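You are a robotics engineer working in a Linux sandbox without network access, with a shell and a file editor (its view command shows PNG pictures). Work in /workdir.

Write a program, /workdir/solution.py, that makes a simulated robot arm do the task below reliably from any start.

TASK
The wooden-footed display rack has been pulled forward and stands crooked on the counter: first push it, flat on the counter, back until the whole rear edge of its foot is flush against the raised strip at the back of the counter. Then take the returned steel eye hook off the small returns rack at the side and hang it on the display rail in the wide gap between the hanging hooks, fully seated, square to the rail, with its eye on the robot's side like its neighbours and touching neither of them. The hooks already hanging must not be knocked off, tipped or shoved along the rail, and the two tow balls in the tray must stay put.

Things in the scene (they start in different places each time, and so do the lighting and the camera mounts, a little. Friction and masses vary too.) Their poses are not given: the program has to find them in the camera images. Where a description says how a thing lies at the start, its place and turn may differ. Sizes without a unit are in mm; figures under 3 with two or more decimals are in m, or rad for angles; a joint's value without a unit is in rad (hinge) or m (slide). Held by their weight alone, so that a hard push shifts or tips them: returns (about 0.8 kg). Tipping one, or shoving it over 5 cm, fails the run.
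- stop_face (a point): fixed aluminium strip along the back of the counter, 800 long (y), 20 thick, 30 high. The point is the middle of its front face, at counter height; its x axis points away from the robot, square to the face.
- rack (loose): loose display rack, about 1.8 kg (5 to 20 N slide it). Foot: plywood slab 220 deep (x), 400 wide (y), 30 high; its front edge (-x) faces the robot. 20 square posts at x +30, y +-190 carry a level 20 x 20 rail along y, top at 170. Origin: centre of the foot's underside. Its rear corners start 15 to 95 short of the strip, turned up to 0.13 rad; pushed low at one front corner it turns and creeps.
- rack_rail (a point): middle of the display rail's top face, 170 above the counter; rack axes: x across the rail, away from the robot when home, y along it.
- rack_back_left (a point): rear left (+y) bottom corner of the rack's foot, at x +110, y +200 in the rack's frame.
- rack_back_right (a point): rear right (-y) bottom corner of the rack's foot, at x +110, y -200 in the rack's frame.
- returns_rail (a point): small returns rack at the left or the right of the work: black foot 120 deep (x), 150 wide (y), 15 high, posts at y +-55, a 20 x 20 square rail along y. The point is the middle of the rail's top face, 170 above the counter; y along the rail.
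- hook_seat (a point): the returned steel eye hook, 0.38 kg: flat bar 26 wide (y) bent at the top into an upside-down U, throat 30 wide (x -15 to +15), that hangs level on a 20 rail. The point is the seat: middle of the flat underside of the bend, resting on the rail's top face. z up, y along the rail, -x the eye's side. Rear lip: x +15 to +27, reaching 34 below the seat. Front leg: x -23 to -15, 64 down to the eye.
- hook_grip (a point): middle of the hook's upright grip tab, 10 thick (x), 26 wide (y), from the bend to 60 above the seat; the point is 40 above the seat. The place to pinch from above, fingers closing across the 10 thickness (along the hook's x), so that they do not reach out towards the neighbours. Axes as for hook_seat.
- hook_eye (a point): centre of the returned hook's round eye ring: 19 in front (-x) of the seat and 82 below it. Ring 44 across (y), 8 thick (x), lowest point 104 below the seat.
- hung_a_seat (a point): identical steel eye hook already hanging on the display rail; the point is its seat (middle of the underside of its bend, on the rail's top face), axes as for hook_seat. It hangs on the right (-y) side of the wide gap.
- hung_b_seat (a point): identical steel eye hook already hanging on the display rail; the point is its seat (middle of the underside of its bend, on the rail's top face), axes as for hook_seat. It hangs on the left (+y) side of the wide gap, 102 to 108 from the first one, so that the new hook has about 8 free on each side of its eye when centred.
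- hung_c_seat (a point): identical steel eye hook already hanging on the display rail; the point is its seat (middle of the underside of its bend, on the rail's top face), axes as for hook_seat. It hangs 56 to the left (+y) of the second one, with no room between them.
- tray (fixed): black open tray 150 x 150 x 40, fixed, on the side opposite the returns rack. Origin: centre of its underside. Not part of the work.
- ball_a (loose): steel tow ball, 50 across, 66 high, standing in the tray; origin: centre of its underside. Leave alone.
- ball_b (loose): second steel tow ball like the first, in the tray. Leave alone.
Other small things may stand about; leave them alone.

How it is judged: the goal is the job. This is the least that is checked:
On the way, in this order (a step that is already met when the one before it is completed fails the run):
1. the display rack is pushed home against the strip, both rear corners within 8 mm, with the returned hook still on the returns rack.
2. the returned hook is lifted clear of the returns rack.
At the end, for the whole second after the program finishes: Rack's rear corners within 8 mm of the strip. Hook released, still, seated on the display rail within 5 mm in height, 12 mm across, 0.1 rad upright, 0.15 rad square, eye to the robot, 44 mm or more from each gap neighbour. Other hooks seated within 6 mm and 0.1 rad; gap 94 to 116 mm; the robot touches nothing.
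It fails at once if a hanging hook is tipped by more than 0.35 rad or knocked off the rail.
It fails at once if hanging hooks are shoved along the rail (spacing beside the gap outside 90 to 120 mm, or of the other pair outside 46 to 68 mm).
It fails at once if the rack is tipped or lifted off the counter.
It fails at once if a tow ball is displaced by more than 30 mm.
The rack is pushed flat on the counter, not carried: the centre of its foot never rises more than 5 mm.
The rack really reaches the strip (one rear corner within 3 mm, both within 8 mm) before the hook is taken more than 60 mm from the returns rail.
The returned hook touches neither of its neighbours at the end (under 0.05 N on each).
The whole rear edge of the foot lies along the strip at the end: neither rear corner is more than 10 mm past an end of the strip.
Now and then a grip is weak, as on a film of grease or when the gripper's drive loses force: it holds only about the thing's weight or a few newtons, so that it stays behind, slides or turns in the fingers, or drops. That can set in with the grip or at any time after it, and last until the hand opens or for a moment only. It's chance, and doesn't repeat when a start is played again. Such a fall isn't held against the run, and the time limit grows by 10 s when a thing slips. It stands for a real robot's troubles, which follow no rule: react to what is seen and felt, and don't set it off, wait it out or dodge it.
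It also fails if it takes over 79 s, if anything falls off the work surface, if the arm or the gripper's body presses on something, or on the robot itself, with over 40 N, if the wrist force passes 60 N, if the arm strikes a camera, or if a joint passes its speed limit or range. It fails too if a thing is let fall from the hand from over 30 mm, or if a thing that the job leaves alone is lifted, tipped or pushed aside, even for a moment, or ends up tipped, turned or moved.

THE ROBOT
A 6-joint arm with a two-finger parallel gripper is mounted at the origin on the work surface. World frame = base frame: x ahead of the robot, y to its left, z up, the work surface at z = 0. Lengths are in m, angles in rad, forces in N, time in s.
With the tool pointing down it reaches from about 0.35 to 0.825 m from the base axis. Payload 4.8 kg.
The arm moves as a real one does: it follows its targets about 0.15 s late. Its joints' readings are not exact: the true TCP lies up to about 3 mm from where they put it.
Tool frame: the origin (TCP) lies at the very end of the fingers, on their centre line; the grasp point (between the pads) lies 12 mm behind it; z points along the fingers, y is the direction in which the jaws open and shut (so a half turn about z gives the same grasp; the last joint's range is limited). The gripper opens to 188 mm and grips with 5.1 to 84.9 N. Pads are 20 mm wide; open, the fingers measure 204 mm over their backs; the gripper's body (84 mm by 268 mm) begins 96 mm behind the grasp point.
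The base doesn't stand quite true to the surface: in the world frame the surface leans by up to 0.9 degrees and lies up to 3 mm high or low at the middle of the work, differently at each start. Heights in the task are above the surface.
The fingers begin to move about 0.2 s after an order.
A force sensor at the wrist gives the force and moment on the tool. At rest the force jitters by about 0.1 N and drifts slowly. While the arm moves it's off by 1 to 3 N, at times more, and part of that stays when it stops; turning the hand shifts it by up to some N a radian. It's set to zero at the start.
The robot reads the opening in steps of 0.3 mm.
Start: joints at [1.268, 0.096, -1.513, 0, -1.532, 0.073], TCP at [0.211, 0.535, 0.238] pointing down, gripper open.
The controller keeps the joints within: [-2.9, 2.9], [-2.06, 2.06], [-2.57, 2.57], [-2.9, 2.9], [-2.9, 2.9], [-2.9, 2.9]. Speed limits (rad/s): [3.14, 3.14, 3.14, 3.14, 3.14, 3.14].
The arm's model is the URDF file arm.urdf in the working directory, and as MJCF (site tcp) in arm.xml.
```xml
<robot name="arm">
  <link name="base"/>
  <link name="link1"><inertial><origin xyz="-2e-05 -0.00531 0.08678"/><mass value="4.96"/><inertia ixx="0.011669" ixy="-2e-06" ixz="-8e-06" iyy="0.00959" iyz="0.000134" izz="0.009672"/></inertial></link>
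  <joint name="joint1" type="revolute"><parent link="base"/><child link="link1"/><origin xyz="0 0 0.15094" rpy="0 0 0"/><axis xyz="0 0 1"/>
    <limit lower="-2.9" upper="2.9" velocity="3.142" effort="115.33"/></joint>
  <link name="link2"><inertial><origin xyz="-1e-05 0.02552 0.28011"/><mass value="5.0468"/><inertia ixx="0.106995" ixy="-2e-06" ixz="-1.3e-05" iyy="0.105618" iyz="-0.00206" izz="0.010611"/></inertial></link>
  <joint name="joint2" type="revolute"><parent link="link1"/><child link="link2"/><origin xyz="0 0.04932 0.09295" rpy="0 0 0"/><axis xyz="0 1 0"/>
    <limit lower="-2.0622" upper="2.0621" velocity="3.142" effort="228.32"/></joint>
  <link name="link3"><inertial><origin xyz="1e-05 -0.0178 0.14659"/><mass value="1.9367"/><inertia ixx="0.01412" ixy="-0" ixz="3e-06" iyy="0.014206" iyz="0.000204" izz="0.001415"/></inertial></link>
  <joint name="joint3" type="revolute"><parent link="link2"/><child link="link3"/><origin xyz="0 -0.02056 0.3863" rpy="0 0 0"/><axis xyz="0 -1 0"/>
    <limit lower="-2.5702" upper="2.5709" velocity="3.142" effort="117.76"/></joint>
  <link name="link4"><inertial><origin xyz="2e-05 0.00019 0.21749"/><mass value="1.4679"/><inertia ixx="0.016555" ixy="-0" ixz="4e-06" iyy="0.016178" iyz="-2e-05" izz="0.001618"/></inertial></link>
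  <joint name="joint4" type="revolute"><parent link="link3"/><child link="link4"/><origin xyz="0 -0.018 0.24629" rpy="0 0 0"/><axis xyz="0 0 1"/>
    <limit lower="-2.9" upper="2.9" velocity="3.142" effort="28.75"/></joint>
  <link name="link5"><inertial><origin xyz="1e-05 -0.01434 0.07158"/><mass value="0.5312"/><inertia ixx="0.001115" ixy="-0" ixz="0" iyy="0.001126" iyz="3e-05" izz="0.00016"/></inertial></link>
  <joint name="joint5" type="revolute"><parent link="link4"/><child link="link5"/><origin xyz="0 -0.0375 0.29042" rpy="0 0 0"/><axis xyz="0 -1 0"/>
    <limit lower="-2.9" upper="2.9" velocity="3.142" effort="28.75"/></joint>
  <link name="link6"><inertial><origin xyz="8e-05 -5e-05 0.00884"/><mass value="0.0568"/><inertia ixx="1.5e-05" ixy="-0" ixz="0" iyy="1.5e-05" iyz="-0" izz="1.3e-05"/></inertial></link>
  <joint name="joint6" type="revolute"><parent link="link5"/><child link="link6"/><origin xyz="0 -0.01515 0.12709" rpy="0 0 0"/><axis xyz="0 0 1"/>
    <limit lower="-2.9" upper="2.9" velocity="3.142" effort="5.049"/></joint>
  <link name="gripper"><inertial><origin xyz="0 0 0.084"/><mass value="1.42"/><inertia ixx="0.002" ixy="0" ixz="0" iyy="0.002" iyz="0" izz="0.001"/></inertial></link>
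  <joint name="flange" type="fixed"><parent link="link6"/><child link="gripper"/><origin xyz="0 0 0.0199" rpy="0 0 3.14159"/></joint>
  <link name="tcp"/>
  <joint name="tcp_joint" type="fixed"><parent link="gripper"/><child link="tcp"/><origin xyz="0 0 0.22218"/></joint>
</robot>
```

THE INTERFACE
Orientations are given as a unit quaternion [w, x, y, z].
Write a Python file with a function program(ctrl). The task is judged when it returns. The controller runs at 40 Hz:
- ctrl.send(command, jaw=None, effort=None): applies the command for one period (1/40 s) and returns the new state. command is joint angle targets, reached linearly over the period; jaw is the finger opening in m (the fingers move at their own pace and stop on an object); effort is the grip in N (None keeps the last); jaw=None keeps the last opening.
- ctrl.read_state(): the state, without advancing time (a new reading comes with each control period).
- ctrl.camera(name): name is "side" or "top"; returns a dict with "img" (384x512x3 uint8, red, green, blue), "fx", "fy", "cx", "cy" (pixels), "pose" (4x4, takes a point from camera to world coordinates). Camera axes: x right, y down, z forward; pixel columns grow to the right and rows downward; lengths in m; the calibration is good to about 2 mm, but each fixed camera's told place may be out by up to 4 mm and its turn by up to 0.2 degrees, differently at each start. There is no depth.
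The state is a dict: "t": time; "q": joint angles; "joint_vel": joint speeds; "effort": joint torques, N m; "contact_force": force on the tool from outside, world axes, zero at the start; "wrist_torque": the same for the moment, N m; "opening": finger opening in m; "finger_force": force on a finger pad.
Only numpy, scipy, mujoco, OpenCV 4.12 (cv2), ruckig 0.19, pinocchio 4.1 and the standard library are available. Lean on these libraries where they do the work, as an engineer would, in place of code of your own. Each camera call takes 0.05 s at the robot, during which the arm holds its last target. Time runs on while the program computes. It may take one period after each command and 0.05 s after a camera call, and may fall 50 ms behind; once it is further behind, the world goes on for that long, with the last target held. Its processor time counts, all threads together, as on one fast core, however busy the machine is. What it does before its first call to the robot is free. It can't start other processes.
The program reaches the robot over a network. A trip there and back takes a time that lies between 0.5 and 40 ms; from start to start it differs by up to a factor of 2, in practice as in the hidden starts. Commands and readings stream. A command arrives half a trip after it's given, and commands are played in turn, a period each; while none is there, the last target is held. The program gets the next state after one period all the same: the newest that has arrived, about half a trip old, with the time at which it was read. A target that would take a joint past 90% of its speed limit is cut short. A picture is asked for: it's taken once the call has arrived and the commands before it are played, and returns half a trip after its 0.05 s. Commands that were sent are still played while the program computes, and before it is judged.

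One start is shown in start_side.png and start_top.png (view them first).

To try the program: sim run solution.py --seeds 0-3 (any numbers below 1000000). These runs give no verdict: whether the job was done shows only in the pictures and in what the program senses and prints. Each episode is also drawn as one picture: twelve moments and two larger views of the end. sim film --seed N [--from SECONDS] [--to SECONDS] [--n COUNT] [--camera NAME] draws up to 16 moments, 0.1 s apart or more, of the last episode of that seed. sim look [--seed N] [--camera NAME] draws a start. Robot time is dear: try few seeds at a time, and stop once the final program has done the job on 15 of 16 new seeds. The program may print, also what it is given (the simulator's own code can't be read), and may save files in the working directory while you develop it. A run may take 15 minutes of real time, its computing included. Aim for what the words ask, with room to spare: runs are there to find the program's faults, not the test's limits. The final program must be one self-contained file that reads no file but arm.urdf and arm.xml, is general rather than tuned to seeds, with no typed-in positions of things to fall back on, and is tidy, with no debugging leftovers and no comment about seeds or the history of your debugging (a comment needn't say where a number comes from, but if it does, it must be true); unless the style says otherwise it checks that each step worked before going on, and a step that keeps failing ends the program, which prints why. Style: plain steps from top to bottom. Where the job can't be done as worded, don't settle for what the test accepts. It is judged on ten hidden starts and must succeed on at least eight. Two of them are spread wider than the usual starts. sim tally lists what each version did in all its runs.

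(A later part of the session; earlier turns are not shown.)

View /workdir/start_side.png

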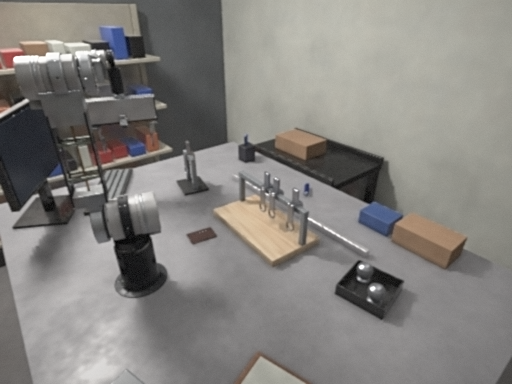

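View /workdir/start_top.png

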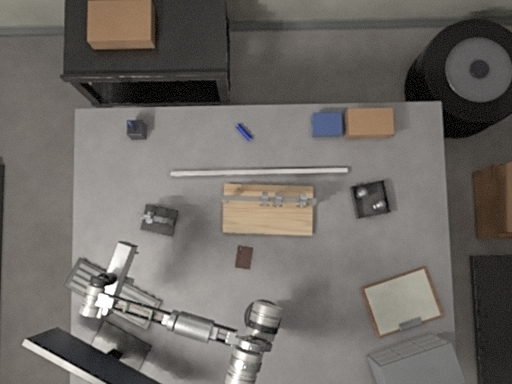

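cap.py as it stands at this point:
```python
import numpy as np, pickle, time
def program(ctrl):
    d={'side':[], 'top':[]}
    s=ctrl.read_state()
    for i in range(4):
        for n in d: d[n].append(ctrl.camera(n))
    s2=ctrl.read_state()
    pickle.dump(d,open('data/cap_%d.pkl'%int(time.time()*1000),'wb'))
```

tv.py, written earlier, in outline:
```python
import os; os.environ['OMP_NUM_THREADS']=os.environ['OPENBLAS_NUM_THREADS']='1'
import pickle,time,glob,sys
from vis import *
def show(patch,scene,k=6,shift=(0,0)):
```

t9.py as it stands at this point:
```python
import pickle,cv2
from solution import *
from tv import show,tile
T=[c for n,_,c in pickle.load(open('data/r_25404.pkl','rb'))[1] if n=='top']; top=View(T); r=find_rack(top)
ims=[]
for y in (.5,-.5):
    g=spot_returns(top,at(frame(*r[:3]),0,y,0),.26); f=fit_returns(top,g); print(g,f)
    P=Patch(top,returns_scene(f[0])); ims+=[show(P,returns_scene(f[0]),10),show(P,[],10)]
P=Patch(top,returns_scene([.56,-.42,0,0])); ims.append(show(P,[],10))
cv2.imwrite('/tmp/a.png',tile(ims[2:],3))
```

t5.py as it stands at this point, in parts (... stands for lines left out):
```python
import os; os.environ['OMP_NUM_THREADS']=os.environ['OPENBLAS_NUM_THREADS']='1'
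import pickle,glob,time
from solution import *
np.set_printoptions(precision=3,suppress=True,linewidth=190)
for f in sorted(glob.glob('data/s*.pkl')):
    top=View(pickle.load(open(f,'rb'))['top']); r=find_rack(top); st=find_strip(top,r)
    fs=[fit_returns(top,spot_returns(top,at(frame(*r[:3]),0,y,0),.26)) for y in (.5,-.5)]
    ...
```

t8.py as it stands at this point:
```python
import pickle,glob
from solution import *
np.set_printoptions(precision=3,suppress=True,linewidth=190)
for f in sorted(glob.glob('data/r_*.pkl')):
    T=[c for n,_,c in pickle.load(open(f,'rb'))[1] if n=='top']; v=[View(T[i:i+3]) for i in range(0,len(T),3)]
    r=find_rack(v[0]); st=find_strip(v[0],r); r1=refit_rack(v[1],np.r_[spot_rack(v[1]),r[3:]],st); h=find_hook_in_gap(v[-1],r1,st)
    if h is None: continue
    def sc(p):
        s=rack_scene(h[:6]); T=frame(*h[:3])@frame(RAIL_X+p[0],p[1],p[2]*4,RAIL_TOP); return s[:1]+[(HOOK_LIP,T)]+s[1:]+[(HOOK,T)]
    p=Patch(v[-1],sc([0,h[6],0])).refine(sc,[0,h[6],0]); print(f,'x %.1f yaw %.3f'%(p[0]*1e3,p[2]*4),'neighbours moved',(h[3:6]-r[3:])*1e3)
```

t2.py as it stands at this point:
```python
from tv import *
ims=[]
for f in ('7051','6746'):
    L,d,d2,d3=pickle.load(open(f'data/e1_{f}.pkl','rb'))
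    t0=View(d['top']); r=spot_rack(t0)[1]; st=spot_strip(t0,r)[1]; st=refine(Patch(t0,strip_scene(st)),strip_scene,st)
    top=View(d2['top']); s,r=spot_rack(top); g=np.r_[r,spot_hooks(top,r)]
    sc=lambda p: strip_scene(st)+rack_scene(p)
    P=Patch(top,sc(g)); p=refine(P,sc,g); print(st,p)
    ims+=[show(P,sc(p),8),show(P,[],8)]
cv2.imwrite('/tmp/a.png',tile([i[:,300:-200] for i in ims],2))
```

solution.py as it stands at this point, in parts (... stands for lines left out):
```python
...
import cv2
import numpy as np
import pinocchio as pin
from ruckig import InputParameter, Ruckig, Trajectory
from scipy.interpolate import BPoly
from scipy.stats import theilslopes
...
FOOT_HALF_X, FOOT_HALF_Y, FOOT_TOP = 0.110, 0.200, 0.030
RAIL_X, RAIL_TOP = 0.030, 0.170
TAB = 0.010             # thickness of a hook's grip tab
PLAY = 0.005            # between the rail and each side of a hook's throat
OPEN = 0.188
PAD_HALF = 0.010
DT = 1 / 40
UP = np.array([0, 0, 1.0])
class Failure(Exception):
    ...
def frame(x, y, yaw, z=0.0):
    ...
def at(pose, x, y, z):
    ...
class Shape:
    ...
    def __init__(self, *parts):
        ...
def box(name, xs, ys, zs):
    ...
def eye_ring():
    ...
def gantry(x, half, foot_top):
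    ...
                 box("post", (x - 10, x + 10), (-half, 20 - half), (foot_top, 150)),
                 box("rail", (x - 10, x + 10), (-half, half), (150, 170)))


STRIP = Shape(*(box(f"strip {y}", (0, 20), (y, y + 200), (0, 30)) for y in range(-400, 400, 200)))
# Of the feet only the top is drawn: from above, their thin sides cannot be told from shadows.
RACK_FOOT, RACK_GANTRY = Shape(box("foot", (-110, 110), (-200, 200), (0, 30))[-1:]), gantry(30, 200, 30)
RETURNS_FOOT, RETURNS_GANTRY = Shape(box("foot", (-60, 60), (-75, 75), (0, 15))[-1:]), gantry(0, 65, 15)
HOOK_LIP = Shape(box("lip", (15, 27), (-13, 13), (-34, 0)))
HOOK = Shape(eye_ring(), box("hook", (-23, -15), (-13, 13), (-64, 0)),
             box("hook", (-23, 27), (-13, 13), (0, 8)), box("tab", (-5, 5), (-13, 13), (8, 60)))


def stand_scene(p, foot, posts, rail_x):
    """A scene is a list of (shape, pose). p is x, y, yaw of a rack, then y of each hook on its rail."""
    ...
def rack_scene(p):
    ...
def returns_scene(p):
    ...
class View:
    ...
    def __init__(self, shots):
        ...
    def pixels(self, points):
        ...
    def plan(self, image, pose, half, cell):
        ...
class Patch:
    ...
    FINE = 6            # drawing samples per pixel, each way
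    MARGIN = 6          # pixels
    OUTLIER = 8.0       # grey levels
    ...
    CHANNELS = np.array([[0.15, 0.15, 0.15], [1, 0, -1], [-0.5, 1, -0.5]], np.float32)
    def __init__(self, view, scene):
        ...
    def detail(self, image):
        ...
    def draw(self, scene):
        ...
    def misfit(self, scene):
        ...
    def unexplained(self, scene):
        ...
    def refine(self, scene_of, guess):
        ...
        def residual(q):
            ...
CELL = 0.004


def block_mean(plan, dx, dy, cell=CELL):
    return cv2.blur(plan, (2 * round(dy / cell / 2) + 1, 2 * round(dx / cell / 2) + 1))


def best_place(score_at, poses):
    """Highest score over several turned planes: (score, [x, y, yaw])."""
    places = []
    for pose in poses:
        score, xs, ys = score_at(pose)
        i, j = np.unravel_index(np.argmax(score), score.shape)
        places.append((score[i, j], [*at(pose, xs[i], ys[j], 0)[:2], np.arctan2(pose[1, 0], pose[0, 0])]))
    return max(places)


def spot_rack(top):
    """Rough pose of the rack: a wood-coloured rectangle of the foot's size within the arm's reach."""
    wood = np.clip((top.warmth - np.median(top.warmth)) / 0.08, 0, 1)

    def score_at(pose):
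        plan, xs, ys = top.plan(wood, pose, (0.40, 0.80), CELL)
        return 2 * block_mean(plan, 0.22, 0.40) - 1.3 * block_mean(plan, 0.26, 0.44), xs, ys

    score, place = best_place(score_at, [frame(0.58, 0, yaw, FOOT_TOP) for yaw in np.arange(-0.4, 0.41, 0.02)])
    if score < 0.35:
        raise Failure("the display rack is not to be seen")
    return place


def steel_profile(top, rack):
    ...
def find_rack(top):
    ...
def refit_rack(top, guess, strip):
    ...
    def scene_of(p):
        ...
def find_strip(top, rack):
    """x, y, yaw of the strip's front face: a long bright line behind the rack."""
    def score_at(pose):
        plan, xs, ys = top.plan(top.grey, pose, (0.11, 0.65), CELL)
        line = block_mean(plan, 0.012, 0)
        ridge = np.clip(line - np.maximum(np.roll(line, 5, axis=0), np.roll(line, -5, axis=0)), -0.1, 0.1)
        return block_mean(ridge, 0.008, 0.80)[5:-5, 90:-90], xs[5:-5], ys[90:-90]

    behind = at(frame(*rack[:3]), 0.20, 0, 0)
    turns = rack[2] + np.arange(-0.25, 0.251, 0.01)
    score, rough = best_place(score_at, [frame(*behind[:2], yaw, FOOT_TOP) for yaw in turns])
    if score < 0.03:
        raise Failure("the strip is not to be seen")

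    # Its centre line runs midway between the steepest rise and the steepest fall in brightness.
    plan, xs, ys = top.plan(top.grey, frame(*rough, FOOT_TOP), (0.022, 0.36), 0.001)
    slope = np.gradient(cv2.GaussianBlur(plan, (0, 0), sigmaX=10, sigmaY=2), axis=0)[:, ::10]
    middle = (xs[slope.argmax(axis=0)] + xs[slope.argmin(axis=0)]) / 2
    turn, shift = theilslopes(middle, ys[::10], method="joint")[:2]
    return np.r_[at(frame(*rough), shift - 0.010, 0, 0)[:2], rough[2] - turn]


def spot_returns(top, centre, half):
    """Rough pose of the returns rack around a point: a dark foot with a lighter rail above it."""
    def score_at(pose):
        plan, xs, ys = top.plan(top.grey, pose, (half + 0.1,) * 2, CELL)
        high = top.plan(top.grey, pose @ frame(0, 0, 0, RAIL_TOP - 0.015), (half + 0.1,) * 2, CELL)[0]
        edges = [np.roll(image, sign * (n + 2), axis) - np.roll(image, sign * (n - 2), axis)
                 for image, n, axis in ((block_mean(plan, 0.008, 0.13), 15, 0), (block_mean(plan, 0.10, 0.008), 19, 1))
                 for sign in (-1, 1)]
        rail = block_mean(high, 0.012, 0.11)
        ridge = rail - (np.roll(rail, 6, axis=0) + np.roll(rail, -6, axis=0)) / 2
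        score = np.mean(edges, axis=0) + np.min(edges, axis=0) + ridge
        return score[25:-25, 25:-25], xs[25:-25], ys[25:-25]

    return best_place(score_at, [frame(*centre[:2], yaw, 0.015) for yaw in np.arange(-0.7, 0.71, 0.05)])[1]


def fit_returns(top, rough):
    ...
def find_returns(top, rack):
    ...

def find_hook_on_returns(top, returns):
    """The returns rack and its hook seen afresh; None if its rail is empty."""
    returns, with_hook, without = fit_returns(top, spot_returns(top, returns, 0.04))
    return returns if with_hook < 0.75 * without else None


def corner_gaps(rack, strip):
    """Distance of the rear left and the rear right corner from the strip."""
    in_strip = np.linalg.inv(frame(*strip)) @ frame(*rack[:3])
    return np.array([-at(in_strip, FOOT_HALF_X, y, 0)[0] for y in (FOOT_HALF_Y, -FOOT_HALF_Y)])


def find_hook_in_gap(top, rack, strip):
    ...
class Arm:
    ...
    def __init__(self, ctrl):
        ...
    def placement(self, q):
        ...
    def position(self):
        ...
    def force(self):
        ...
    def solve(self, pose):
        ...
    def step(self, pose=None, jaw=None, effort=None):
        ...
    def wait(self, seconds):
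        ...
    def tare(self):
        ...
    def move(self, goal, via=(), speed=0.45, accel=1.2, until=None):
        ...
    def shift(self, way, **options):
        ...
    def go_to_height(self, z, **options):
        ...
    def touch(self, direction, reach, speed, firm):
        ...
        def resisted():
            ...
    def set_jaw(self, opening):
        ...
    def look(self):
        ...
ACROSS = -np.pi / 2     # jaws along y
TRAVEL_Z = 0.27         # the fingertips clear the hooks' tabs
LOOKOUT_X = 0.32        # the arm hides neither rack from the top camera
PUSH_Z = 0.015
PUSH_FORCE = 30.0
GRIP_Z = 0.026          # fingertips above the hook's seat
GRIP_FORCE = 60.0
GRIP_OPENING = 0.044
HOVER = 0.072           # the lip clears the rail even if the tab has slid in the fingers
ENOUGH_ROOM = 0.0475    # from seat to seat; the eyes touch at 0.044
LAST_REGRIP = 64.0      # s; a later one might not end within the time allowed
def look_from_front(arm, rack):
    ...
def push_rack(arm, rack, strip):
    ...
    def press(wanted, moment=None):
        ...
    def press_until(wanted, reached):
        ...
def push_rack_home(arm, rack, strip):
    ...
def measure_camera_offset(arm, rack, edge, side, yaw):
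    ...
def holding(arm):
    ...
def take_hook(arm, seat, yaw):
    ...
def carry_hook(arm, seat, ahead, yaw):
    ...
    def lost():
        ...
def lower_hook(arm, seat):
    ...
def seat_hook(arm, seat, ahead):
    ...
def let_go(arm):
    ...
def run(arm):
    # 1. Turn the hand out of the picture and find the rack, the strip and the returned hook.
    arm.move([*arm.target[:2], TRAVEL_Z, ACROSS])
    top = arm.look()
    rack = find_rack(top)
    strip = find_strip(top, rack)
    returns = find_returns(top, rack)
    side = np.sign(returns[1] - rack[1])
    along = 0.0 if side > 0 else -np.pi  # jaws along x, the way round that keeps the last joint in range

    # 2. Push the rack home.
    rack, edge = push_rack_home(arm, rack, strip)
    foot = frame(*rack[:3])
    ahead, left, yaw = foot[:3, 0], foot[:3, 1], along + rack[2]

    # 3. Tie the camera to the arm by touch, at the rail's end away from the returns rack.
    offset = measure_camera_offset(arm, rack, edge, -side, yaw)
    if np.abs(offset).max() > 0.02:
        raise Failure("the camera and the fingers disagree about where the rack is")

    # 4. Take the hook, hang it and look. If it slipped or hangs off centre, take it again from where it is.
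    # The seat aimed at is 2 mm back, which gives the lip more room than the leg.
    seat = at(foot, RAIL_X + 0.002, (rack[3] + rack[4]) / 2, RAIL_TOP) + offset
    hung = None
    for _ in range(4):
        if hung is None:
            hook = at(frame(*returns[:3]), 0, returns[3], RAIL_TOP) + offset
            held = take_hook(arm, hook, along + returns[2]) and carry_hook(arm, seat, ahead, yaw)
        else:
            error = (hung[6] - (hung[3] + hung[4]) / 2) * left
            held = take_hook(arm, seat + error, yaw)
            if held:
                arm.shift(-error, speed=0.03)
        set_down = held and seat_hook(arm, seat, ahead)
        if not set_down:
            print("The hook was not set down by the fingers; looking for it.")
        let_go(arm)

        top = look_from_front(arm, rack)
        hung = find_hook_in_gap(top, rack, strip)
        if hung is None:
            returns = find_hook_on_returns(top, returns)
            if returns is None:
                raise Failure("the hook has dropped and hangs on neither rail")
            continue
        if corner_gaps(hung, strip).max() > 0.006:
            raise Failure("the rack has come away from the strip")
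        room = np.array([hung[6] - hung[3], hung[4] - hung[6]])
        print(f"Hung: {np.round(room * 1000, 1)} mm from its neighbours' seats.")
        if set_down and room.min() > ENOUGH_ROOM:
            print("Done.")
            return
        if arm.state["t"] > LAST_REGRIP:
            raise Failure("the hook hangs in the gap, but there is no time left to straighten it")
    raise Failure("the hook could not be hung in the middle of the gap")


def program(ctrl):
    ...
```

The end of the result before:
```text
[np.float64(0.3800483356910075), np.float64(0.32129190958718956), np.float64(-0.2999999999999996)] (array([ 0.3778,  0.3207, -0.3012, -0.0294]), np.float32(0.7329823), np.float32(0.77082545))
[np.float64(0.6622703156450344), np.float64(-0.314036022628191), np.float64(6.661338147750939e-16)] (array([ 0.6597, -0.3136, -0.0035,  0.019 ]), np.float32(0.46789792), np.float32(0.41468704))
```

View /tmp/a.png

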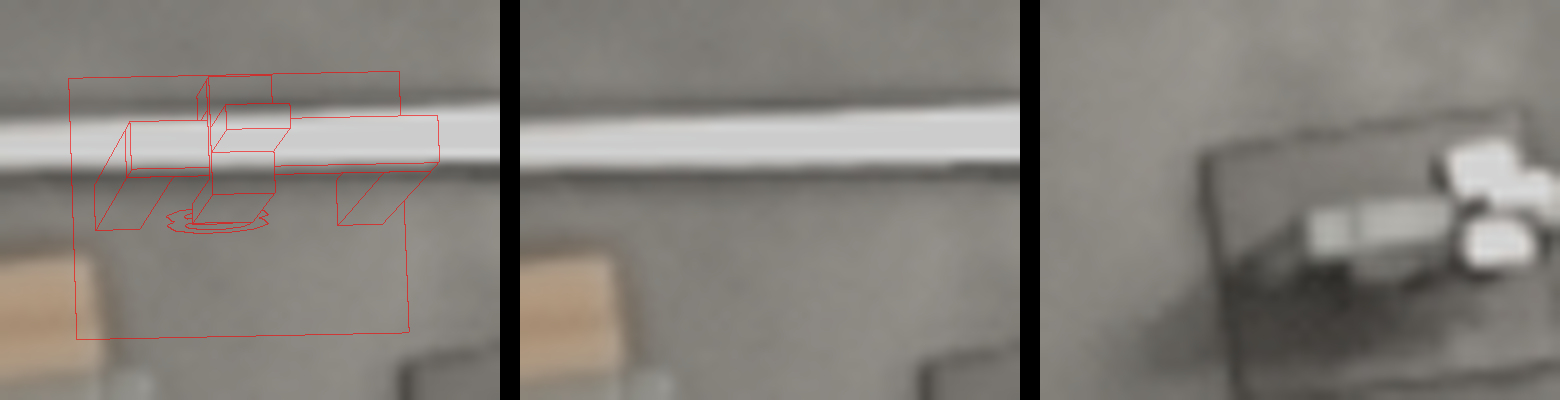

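```bash
cd /workdir; cat > cap.py <<'E'
import numpy as np, pickle
def program(ctrl):
    d={'top':[ctrl.camera('top') for i in range(3)]}
    pickle.dump(d,open('data/c%06d.pkl'%(abs(d['top'][0]['pose'][0,3])*1e8%1e6),'wb'))
E
sim run cap.py --seeds 200-259 | tail -1
python - <<'E'
s=open('solution.py').read()
def R(a,b):
    global s
    assert s.count(a)==1,a; s=s.replace(a,b)
a=s.index("def best_place"); b=s.index("def spot_rack")
s=s[:a]+'''def best_places(score_at, poses, count=1):
    """The highest scores over several turned planes, at least 5 cm apart: [(score, [x, y, yaw]), ...]."""
    places = []
    for pose in poses:
        score, xs, ys = score_at(pose)
        for _ in range(count):
            i, j = np.unravel_index(np.argmax(score), score.shape)
            places.append((score[i, j], [*at(pose, xs[i], ys[j], 0)[:2], np.arctan2(pose[1, 0], pose[0, 0])]))
            score[np.ix_(np.abs(xs - xs[i]) < 0.05, np.abs(ys - ys[j]) < 0.05)] = -np.inf
    best = []
    for score, place in sorted(places, reverse=True):
        if all(np.hypot(place[0] - other[0], place[1] - other[1]) > 0.05 for _, other in best):
            best.append((score, place))
    return best[:count]


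'''+s[b:]
R('''    score, place = best_place(score_at, [frame(0.58, 0, yaw, FOOT_TOP) for yaw in np.arange(-0.4, 0.41, 0.02)])''',
'''    score, place = best_places(score_at, [frame(0.58, 0, yaw, FOOT_TOP) for yaw in np.arange(-0.4, 0.41, 0.02)])[0]''')
R("best_place(score_at, [frame(*behind[:2], yaw, FOOT_TOP) for yaw in turns])","best_places(score_at, [frame(*behind[:2], yaw, FOOT_TOP) for yaw in turns])[0]")
R('''RETURNS_FOOT, RETURNS_GANTRY = Shape(box("foot", (-60, 60), (-75, 75), (0, 15))[-1:]), gantry(0, 65, 15)
''','''RETURNS_FOOT = Shape(box("rim", (-62, 62), (-77, 77), (0, 15))[-1:], box("foot", (-58, 58), (-73, 73), (0, 15))[-1:])
RETURNS_GANTRY = gantry(0, 65, 15)
''')
a=s.index("def spot_returns"); b=s.index("def corner_gaps")
s=s[:a]+'''def spot_returns(top, centre, half, count):
    """Rough poses that the returns rack may have around a point: a dark foot with a lighter rail above it.

    In a glare only the rim of the foot stays dark, so each edge is judged by its darkest line."""
    def score_at(pose):
        plan, xs, ys = top.plan(top.grey, pose, (half + 0.1,) * 2, CELL)
        high = top.plan(top.grey, pose @ frame(0, 0, 0, RAIL_TOP - 0.015), (half + 0.1,) * 2, CELL)[0]
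        edges = []
        for axis, n, lines in ((0, 15, block_mean(plan, 0.004, 0.13)), (1, 19, block_mean(plan, 0.10, 0.004))):
            for sign in (-1, 1):
                darkest = np.minimum(np.roll(lines, sign * n, axis), np.roll(lines, sign * (n - 2), axis))
                edges.append(np.roll(lines, sign * (n + 2), axis) - darkest)
        rail = block_mean(high, 0.012, 0.11)
        ridge = rail - (np.roll(rail, 6, axis=0) + np.roll(rail, -6, axis=0)) / 2
        score = np.mean(edges, axis=0) + np.min(edges, axis=0) + np.minimum(ridge, 0.2)
        return score[25:-25, 25:-25], xs[25:-25], ys[25:-25]

    planes = [frame(*centre[:2], yaw, 0.015) for yaw in np.arange(-0.7, 0.71, 0.05)]
    return [place for _, place in best_places(score_at, planes, count)]


def fit_returns(top, rough):
    """x, y, yaw of the returns rack and y of its hook; and the unexplained share with and without the hook."""
    patch = Patch(top, returns_scene([*rough, 0]))
    hook = min(np.arange(-0.03, 0.031, 0.005), key=lambda y: patch.unexplained(returns_scene([*rough, y])))
    returns = patch.refine(returns_scene, [*rough, hook])
    return returns, patch.unexplained(returns_scene(returns)), patch.unexplained(returns_scene(returns[:3]))


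def find_returned_hook(top, centres, half):
    """The best fit of the returns rack with a hook on it around any of the centres; None if nothing fits."""
    fits = [fit_returns(top, rough) for centre in centres for rough in spot_returns(top, centre, half, 3)]
    fits = [(with_hook, returns) for returns, with_hook, without in fits if with_hook < min(0.5, 0.75 * without)]
    return min(fits, key=lambda f: f[0])[1] if fits else None


'''+s[b:]
R('''    returns = find_returns(top, rack)
''','''    returns = find_returned_hook(top, [at(frame(*rack[:3]), 0, y, 0) for y in (0.5, -0.5)], 0.26)
    if returns is None:
        raise Failure("the returns rack with its hook is not to be seen")
''')
R("returns = find_hook_on_returns(top, returns)","returns = find_returned_hook(top, [returns], 0.06)")
open('solution.py','w').write(s)
E
cat > t10.py <<'E'
import os; os.environ['OMP_NUM_THREADS']=os.environ['OPENBLAS_NUM_THREADS']='1'
import pickle,glob,time,cv2
from tv import show,tile
from solution import *
from multiprocessing import Pool
np.set_printoptions(precision=2,suppress=True,linewidth=220)
def one(f):
    d=pickle.load(open(f,'rb')); T=d['top'] if isinstance(d,dict) else [c for n,_,c in d[1] if n=='top']
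    top=View(T[:3])
    try:
        r=find_rack(top); st=find_strip(top,r); cs=[at(frame(*r[:3]),0,y,0) for y in (.5,-.5)]
        fits=sorted([(*fit_returns(top,g),k) for c in cs for k,g in enumerate(spot_returns(top,c,.26,3))],key=lambda f:f[1])
        t=time.time(); re=find_returned_hook(top,cs,.26); t=time.time()-t
        again=[find_returned_hook(View(T[i:i+3]),[re],.06) is not None for i in range(3,len(T)-2,3)] if not isinstance(d,dict) else ''
        a=fits[0]; b=fits[1]
        return '%s gaps %s strip %.3f corners %s ret %s hook %.0f rank %d best %.2f/%.2f next %.2f/%.2f t %.1f %s'%(f[5:-4],np.diff(r[3:]*1e3).round(0),st[2],(corner_gaps(r,st)*1e3).round(),re[:3],re[3]*1e3,a[3],a[1],a[2],b[1],b[2],t,again), show(Patch(top,returns_scene(re)),returns_scene(re),4)
    except Exception as e: return f+' FAIL '+repr(e),np.zeros((9,9,3),np.uint8)
with Pool(4) as p: out=p.map(one,sorted(glob.glob('data/c*.pkl')+glob.glob('data/r_*.pkl')))
print('\n'.join(o[0] for o in out)); cv2.imwrite('/tmp/a.png',tile([o[1] for o in out],9))
E
python t10.py
```

View /tmp/a.png

```text
60 run
c002682 gaps [107.  55.] strip 0.001 corners [55. 66.] ret [ 0.41  0.5  -0.22] hook -4 rank 1 best 0.39/0.82 next 0.73/0.93 t 0.4 
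c023136 gaps [103.  56.] strip -0.000 corners [49. 39.] ret [0.41 0.46 0.17] hook -6 rank 0 best 0.17/0.42 next 0.66/0.83 t 0.4 
c045647 gaps [104.  56.] strip -0.001 corners [70. 21.] ret [ 0.44 -0.39  0.04] hook -18 rank 0 best 0.17/0.57 next 0.67/0.78 t 0.3 
c047477 gaps [104.  56.] strip -0.002 corners [55. 66.] ret [0.57 0.39 0.21] hook -4 rank 0 best 0.14/0.49 next 0.68/0.70 t 0.3 
c049279 gaps [103.  56.] strip 0.000 corners [73. 30.] ret [0.45 0.36 0.24] hook 6 rank 0 best 0.15/0.34 next 0.73/0.79 t 0.4 
c070747 gaps [107.  56.] strip 0.001 corners [75. 24.] ret [0.43 0.35 0.24] hook 10 rank 0 best 0.17/0.60 next 0.70/0.87 t 0.3 
c116831 gaps [105.  55.] strip -0.002 corners [53. 52.] ret [ 0.44 -0.39  0.17] hook 9 rank 0 best 0.11/0.51 next 0.66/0.89 t 0.4 
c120213 gaps [105.  56.] strip 0.004 corners [54. 50.] ret [ 0.43 -0.51  0.21] hook -9 rank 0 best 0.14/0.40 next 0.57/0.58 t 0.4 
c128785 gaps [105.  56.] strip -0.002 corners [35. 71.] ret [ 0.46  0.44 -0.03] hook 10 rank 0 best 0.09/0.27 next 0.62/0.70 t 0.3 
c147486 gaps [106.  55.] strip 0.002 corners [33. 84.] ret [ 0.5  -0.46 -0.23] hook 4 rank 0 best 0.17/0.49 next 0.71/0.79 t 0.4 
c149855 gaps [106.  55.] strip -0.000 corners [53. 45.] ret [ 0.44 -0.47  0.09] hook -6 rank 0 best 0.13/0.57 next 0.64/0.71 t 0.3 
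c161445 gaps [102.  56.] strip 0.006 corners [47. 42.] ret [0.53 0.46 0.07] hook 15 rank 0 best 0.27/0.62 next 0.64/0.83 t 0.3 
c161945 gaps [103.  56.] strip -0.002 corners [44. 80.] ret [ 0.44 -0.41  0.1 ] hook 9 rank 0 best 0.08/0.40 next 0.67/0.81 t 0.4 
c196881 gaps [107.  56.] strip -0.001 corners [73. 37.] ret [0.49 0.47 0.06] hook 5 rank 0 best 0.13/0.30 next 0.73/0.87 t 0.3 
c243947 gaps [103.  55.] strip -0.001 corners [51. 66.] ret [ 0.52  0.46 -0.19] hook -1 rank 0 best 0.13/0.42 next 0.65/0.72 t 0.3 
c286837 gaps [106.  55.] strip -0.003 corners [84. 48.] ret [ 0.52 -0.43 -0.21] hook -2 rank 0 best 0.24/0.57 next 0.66/0.79 t 0.4 
c293096 gaps [104.  56.] strip 0.006 corners [47. 55.] ret [ 0.39  0.34 -0.03] hook -1 rank 0 best 0.16/0.77 next 0.69/0.88 t 0.4 
c365665 gaps [104.  55.] strip 0.002 corners [66. 32.] ret [ 0.48 -0.44 -0.11] hook -13 rank 0 best 0.17/0.43 next 0.72/0.90 t 0.3 
c367442 gaps [106.  56.] strip -0.002 corners [53. 69.] ret [0.48 0.41 0.12] hook -8 rank 0 best 0.10/0.54 next 0.73/0.94 t 0.4 
c370261 gaps [106.  55.] strip 0.002 corners [35. 79.] ret [ 0.43 -0.41 -0.01] hook -1 rank 0 best 0.14/0.42 next 0.66/0.85 t 0.3 
c375148 gaps [103.  56.] strip 0.001 corners [67. 63.] ret [0.52 0.44 0.15] hook 8 rank 0 best 0.13/0.31 next 0.66/0.76 t 0.4 
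c377827 gaps [102.  56.] strip 0.003 corners [70. 57.] ret [0.55 0.47 0.09] hook -6 rank 0 best 0.17/0.47 next 0.64/0.78 t 0.4 
c381613 gaps [104.  55.] strip 0.002 corners [67. 30.] ret [ 0.55  0.42 -0.09] hook 14 rank 0 best 0.16/0.38 next 0.65/0.70 t 0.4 
c385907 gaps [103.  55.] strip 0.005 corners [83. 47.] ret [ 0.43  0.38 -0.24] hook -14 rank 0 best 0.22/0.55 next 0.58/0.78 t 0.3 
c396723 gaps [102.  55.] strip -0.001 corners [23. 71.] ret [ 0.42 -0.39 -0.14] hook -1 rank 0 best 0.25/0.60 next 0.60/0.63 t 0.3 
c402960 gaps [105.  56.] strip 0.002 corners [42. 93.] ret [ 0.54 -0.39 -0.18] hook -6 rank 0 best 0.17/0.55 next 0.69/0.82 t 0.3 
c409189 gaps [102.  56.] strip -0.001 corners [55. 66.] ret [0.53 0.32 0.21] hook 4 rank 0 best 0.24/0.62 next 0.77/0.91 t 0.4 
c412018 gaps [101.  55.] strip 0.001 corners [18. 66.] ret [ 0.38  0.43 -0.03] hook -13 rank 0 best 0.11/0.44 next 0.48/0.81 t 0.4 
c446778 gaps [105.  55.] strip 0.003 corners [60. 43.] ret [ 0.38 -0.39 -0.19] hook 4 rank 0 best 0.15/0.59 next 0.56/0.57 t 0.3 
c461808 gaps [103.  54.] strip -0.003 corners [60. 44.] ret [ 0.48  0.47 -0.13] hook 6 rank 0 best 0.13/0.67 next 0.70/0.85 t 0.4 
c471565 gaps [105.  56.] strip 0.005 corners [70. 35.] ret [0.54 0.45 0.02] hook 13 rank 0 best 0.22/0.54 next 0.58/0.77 t 0.3 
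c501823 gaps [105.  55.] strip 0.001 corners [61. 66.] ret [0.56 0.31 0.17] hook -1 rank 0 best 0.19/0.43 next 0.56/0.79 t 0.3 
c518874 gaps [107.  56.] strip 0.003 corners [51. 77.] ret [0.42 0.48 0.05] hook -12 rank 0 best 0.28/0.45 next 0.62/0.77 t 0.3 
c528133 gaps [107.  56.] strip -0.000 corners [40. 61.] ret [ 0.4  -0.31  0.06] hook -3 rank 0 best 0.12/0.51 next 0.66/0.70 t 0.4 
c528291 gaps [107.  56.] strip 0.002 corners [78. 42.] ret [ 0.48  0.44 -0.17] hook 13 rank 0 best 0.11/0.41 next 0.47/0.45 t 0.3 
c559805 gaps [105.  56.] strip 0.002 corners [29. 69.] ret [ 0.55 -0.36  0.09] hook -14 rank 0 best 0.30/0.58 next 0.71/0.81 t 0.3 
c586052 gaps [104.  55.] strip -0.000 corners [42. 46.] ret [ 0.48 -0.42  0.07] hook 1 rank 0 best 0.15/0.45 next 0.70/0.78 t 0.3 
c590834 gaps [108.  55.] strip 0.000 corners [66. 40.] ret [0.39 0.34 0.08] hook 12 rank 0 best 0.14/0.29 next 0.65/0.86 t 0.4 
c592745 gaps [107.  56.] strip 0.002 corners [64. 51.] ret [ 0.5  -0.4   0.19] hook 11 rank 0 best 0.25/0.46 next 0.55/0.73 t 0.3 
c613030 gaps [106.  55.] strip 0.003 corners [76. 40.] ret [0.37 0.44 0.22] hook 9 rank 0 best 0.16/0.49 next 0.67/0.80 t 0.3 
c616724 gaps [107.  56.] strip 0.004 corners [46. 57.] ret [ 0.44 -0.48 -0.2 ] hook 12 rank 0 best 0.15/0.39 next 0.71/0.76 t 0.4 
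c648704 gaps [102.  57.] strip 0.002 corners [85. 44.] ret [ 0.47 -0.46  0.17] hook -5 rank 0 best 0.15/0.46 next 0.61/0.69 t 0.4 
c653485 gaps [108.  55.] strip -0.001 corners [80. 44.] ret [0.44 0.41 0.14] hook 9 rank 0 best 0.13/0.35 next 0.65/0.74 t 0.3 
c657311 gaps [103.  55.] strip -0.003 corners [57. 41.] ret [0.39 0.43 0.1 ] hook 11 rank 0 best 0.14/0.49 next 0.71/0.87 t 0.4 
c673383 gaps [102.  56.] strip 0.004 corners [69. 59.] ret [ 0.43  0.44 -0.05] hook 10 rank 0 best 0.20/0.69 next 0.63/0.91 t 0.4 
c677604 gaps [107.  55.] strip -0.003 corners [39. 48.] ret [ 0.5  -0.45 -0.08] hook -6 rank 0 best 0.18/0.76 next 0.60/0.86 t 0.4 
c678870 gaps [102.  55.] strip 0.002 corners [40. 86.] ret [ 0.52  0.42 -0.17] hook -2 rank 0 best 0.19/0.57 next 0.77/0.90 t 0.3 
c719286 gaps [100.  57.] strip 0.002 corners [70. 50.] ret [ 0.4  -0.34 -0.09] hook -14 rank 0 best 0.12/0.47 next 0.45/0.81 t 0.3 
c742494 gaps [104.  56.] strip -0.001 corners [29. 69.] ret [ 0.53 -0.46 -0.17] hook -12 rank 0 best 0.19/0.50 next 0.60/0.80 t 0.3 
c761707 gaps [105.  55.] strip -0.003 corners [70. 18.] ret [ 0.57 -0.41  0.15] hook -15 rank 0 best 0.16/0.36 next 0.68/0.84 t 0.3 
c779125 gaps [107.  56.] strip 0.000 corners [80. 53.] ret [ 0.49 -0.39  0.01] hook 13 rank 0 best 0.19/0.52 next 0.64/0.80 t 0.3 
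c791053 gaps [108.  56.] strip -0.003 corners [35. 81.] ret [0.36 0.39 0.16] hook 7 rank 0 best 0.15/0.54 next 0.70/0.86 t 0.4 
c801690 gaps [105.  55.] strip 0.000 corners [35. 73.] ret [ 0.42 -0.4  -0.09] hook 5 rank 0 best 0.08/0.54 next 0.68/0.84 t 0.3 
c843010 gaps [107.  55.] strip 0.002 corners [43. 75.] ret [ 0.49 -0.4   0.26] hook -13 rank 0 best 0.17/0.70 next 0.72/0.84 t 0.4 
c851139 gaps [103.  56.] strip -0.001 corners [59. 72.] ret [0.39 0.47 0.2 ] hook 4 rank 0 best 0.24/0.52 next 0.74/0.85 t 0.4 
c886811 gaps [105.  57.] strip 0.004 corners [35. 67.] ret [ 0.43  0.36 -0.24] hook -2 rank 0 best 0.17/0.67 next 0.67/0.82 t 0.4 
c903390 gaps [106.  56.] strip -0.002 corners [42. 70.] ret [0.37 0.4  0.14] hook -17 rank 0 best 0.16/0.47 next 0.69/0.82 t 0.4 
c950144 gaps [105.  55.] strip 0.002 corners [42. 47.] ret [ 0.47 -0.38 -0.22] hook 4 rank 0 best 0.23/0.63 next 0.70/0.86 t 0.3 
c950228 gaps [102.  56.] strip 0.000 corners [69. 17.] ret [ 0.49 -0.49  0.22] hook -10 rank 0 best 0.20/0.73 next 0.66/0.71 t 0.4 
c972876 gaps [104.  56.] strip -0.000 corners [43. 71.] ret [ 0.38 -0.4   0.06] hook 11 rank 0 best 0.10/0.50 next 0.76/0.87 t 0.3 
r_04146 gaps [102.  56.] strip 0.003 corners [59. 31.] ret [ 0.49 -0.32 -0.11] hook -11 rank 0 best 0.18/0.49 next 0.68/0.73 t 0.3 [True, False]
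r_12536 gaps [102.  56.] strip -0.005 corners [74. 62.] ret [ 0.42  0.41 -0.04] hook 15 rank 0 best 0.14/0.49 next 0.66/0.71 t 0.4 [True, True]
r_21705 gaps [106.  56.] strip -0.001 corners [78. 40.] ret [ 0.48 -0.36 -0.11] hook 7 rank 0 best 0.15/0.61 next 0.75/0.84 t 0.4 [True, False]
data/r_25404.pkl FAIL TypeError("'NoneType' object is not subscriptable")
r_30197 gaps [105.  56.] strip -0.000 corners [73. 55.] ret [ 0.49  0.39 -0.16] hook 3 rank 0 best 0.15/0.51 next 0.73/0.80 t 0.4 [True, True, False]
r_37649 gaps [105.  55.] strip 0.003 corners [60. 26.] ret [ 0.55 -0.33 -0.12] hook 1 rank 0 best 0.23/0.51 next 0.51/0.54 t 0.3 [True, True]
r_44379 gaps [103.  56.] strip -0.004 corners [74. 53.] ret [0.46 0.36 0.21] hook -7 rank 0 best 0.14/0.51 next 0.68/0.78 t 0.3 [True, True]
r_48386 gaps [107.  55.] strip -0.000 corners [77. 55.] ret [0.44 0.35 0.22] hook -6 rank 0 best 0.10/0.61 next 0.70/0.85 t 0.4 [True, False]
r_48550 gaps [105.  56.] strip -0.000 corners [52. 54.] ret [ 0.39  0.39 -0.1 ] hook -0 rank 0 best 0.15/0.45 next 0.66/0.84 t 0.4 [True, False]
r_51785 gaps [104.  55.] strip -0.004 corners [56. 65.] ret [ 0.44  0.45 -0.22] hook -8 rank 0 best 0.20/0.61 next 0.74/0.88 t 0.4 [True, False]
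r_62774 gaps [105.  56.] strip -0.003 corners [81. 50.] ret [ 0.57 -0.35  0.04] hook 0 rank 0 best 0.17/0.37 next 0.68/0.78 t 0.3 [True, False]
r_62830 gaps [105.  55.] strip 0.000 corners [55. 62.] ret [ 0.38  0.35 -0.16] hook -4 rank 0 best 0.12/0.52 next 0.67/0.89 t 0.4 [True, True, True]
r_64303 gaps [107.  55.] strip 0.002 corners [74. 59.] ret [0.36 0.3  0.06] hook -3 rank 0 best 0.22/0.36 next 0.66/0.86 t 0.4 [True, False]
r_65615 gaps [104.  56.] strip 0.000 corners [66. 29.] ret [ 0.39 -0.31  0.11] hook 9 rank 0 best 0.15/0.51 next 0.61/0.60 t 0.4 [True, False]
r_65685 gaps [107.  56.] strip -0.002 corners [61. 69.] ret [ 0.54 -0.42 -0.07] hook 8 rank 0 best 0.19/0.49 next 0.70/0.83 t 0.3 [True, False]
r_67228 gaps [107.  55.] strip 0.003 corners [68. 49.] ret [ 0.52  0.44 -0.03] hook -10 rank 0 best 0.15/0.41 next 0.64/0.70 t 0.3 [True, False]
r_67280 gaps [104.  56.] strip 0.005 corners [35. 77.] ret [ 0.46 -0.41 -0.21] hook -1 rank 0 best 0.18/0.49 next 0.60/0.61 t 0.4 [True, True, False]
r_71619 gaps [103.  57.] strip 0.001 corners [37. 88.] ret [0.43 0.48 0.25] hook -2 rank 0 best 0.21/0.46 next 0.67/0.83 t 0.4 [True, False]
r_79314 gaps [103.  55.] strip 0.002 corners [82. 52.] ret [0.48 0.46 0.21] hook -2 rank 0 best 0.14/0.45 next 0.66/0.78 t 0.3 [True, False, False]
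r_83785 gaps [104.  56.] strip -0.001 corners [44. 51.] ret [ 0.48 -0.5   0.07] hook -5 rank 0 best 0.15/0.42 next 0.71/0.81 t 0.3 [True, False]
r_86896 gaps [107.  55.] strip 0.000 corners [66. 54.] ret [ 0.45 -0.46  0.  ] hook -14 rank 0 best 0.13/0.46 next 0.58/0.81 t 0.3 [True, True, False]
r_93331 gaps [102.  56.] strip -0.001 corners [50. 82.] ret [ 0.52 -0.48 -0.16] hook -1 rank 0 best 0.18/0.47 next 0.68/0.79 t 0.3 [True, False]
r_94133 gaps [105.  55.] strip 0.002 corners [47. 90.] ret [0.45 0.47 0.03] hook -7 rank 0 best 0.10/0.43 next 0.64/0.87 t 0.4 [True, False]
```

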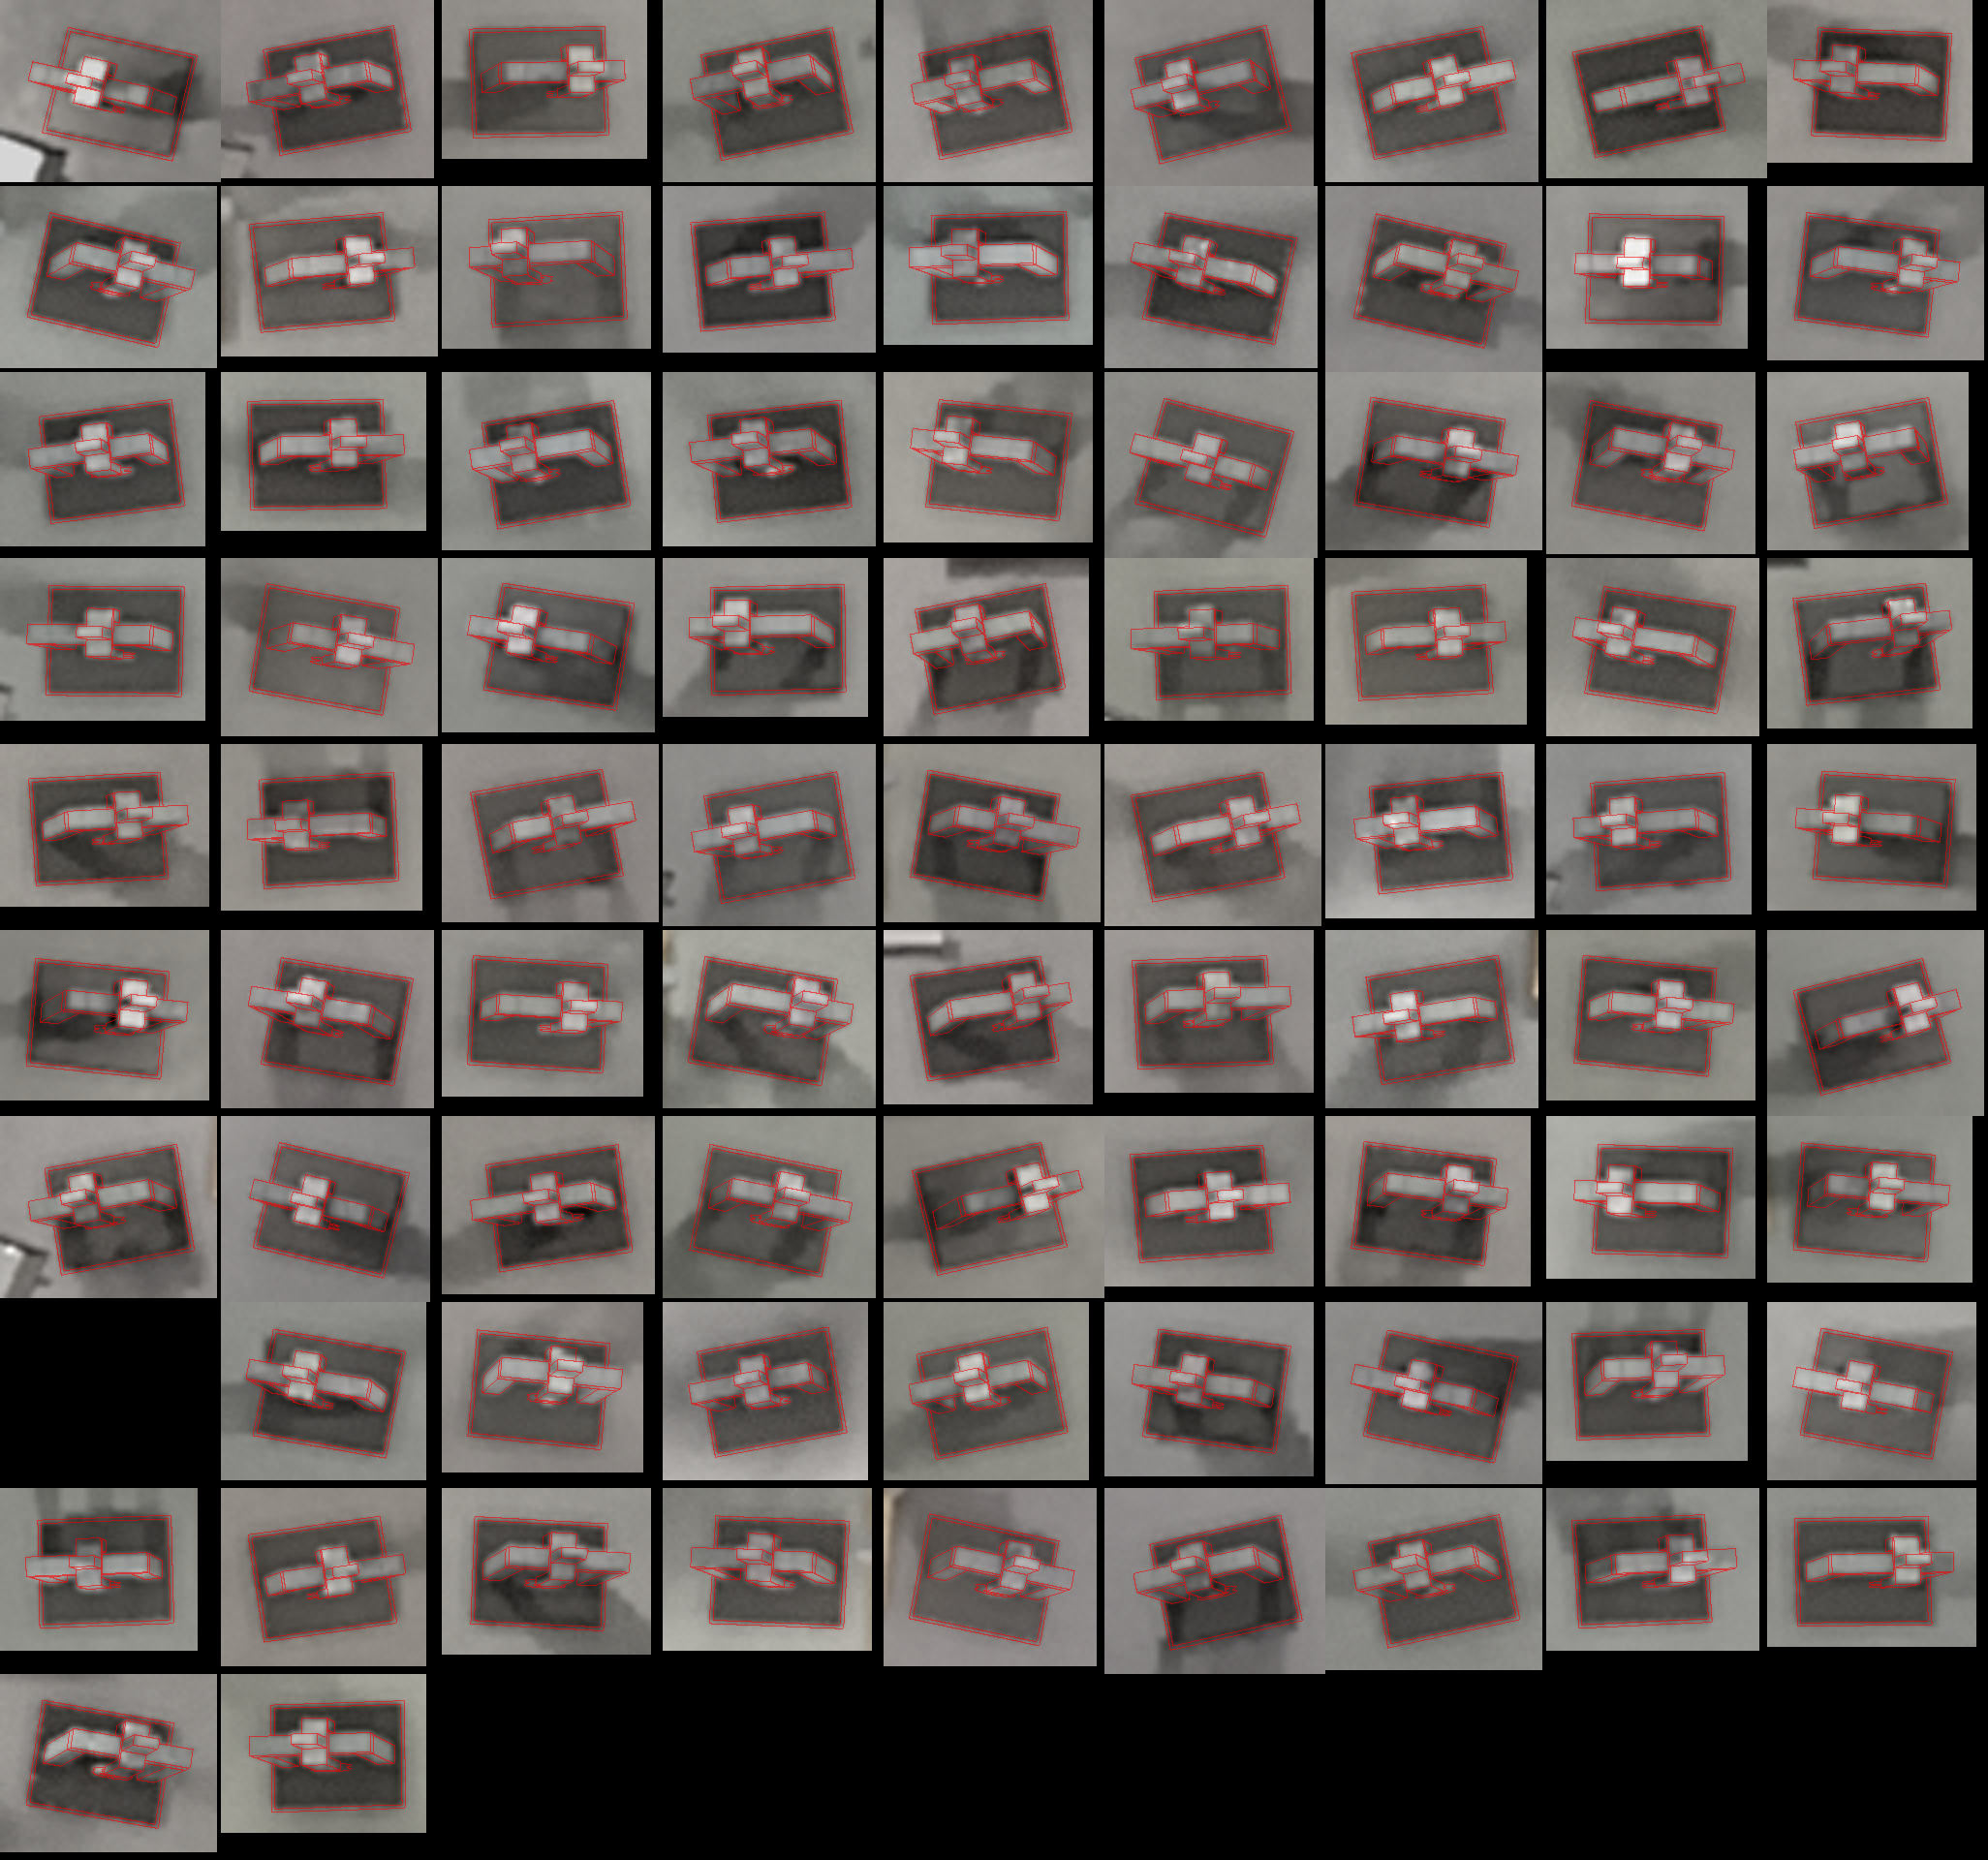

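```bash
cd /workdir; cat > t9.py <<'E'
import pickle,cv2
from tv import show,tile
from solution import *
np.set_printoptions(precision=3,suppress=True,linewidth=220)
T=[c for n,_,c in pickle.load(open('data/r_25404.pkl','rb'))[1] if n=='top']; top=View(T); r=find_rack(top)
ims=[]
for g in spot_returns(top,at(frame(*r[:3]),0,-.5,0),.26,6):
    f=fit_returns(top,g); print(np.array(g),f)
    P=Patch(top,returns_scene(f[0])); ims+=[show(P,returns_scene(f[0]),8)]
cv2.imwrite('/tmp/a.png',tile(ims,3))
E
python t9.py
```

View /tmp/a.png

```text
[ 0.527 -0.429  0.15 ] (array([ 0.529, -0.431,  0.061, -0.024]), np.float32(0.7335998), np.float32(0.91723794))
[ 0.759 -0.312 -0.05 ] (array([ 0.763, -0.312, -0.006, -0.011]), np.float32(0.71693665), np.float32(0.7116135))
[ 0.756 -0.364 -0.05 ] (array([ 0.761, -0.363, -0.029,  0.033]), np.float32(0.78372025), np.float32(0.78861755))
[ 0.801 -0.444 -0.2  ] (array([ 0.801, -0.443, -0.117,  0.03 ]), np.float32(0.7041), np.float32(0.7635709))
[ 0.75  -0.476 -0.05 ] (array([ 0.756, -0.475, -0.048, -0.033]), np.float32(0.78197175), np.float32(0.8183044))
[ 0.524 -0.377  0.1  ] (array([ 0.523, -0.387,  0.113, -0.019]), np.float32(0.67955375), np.float32(0.8180253))
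```

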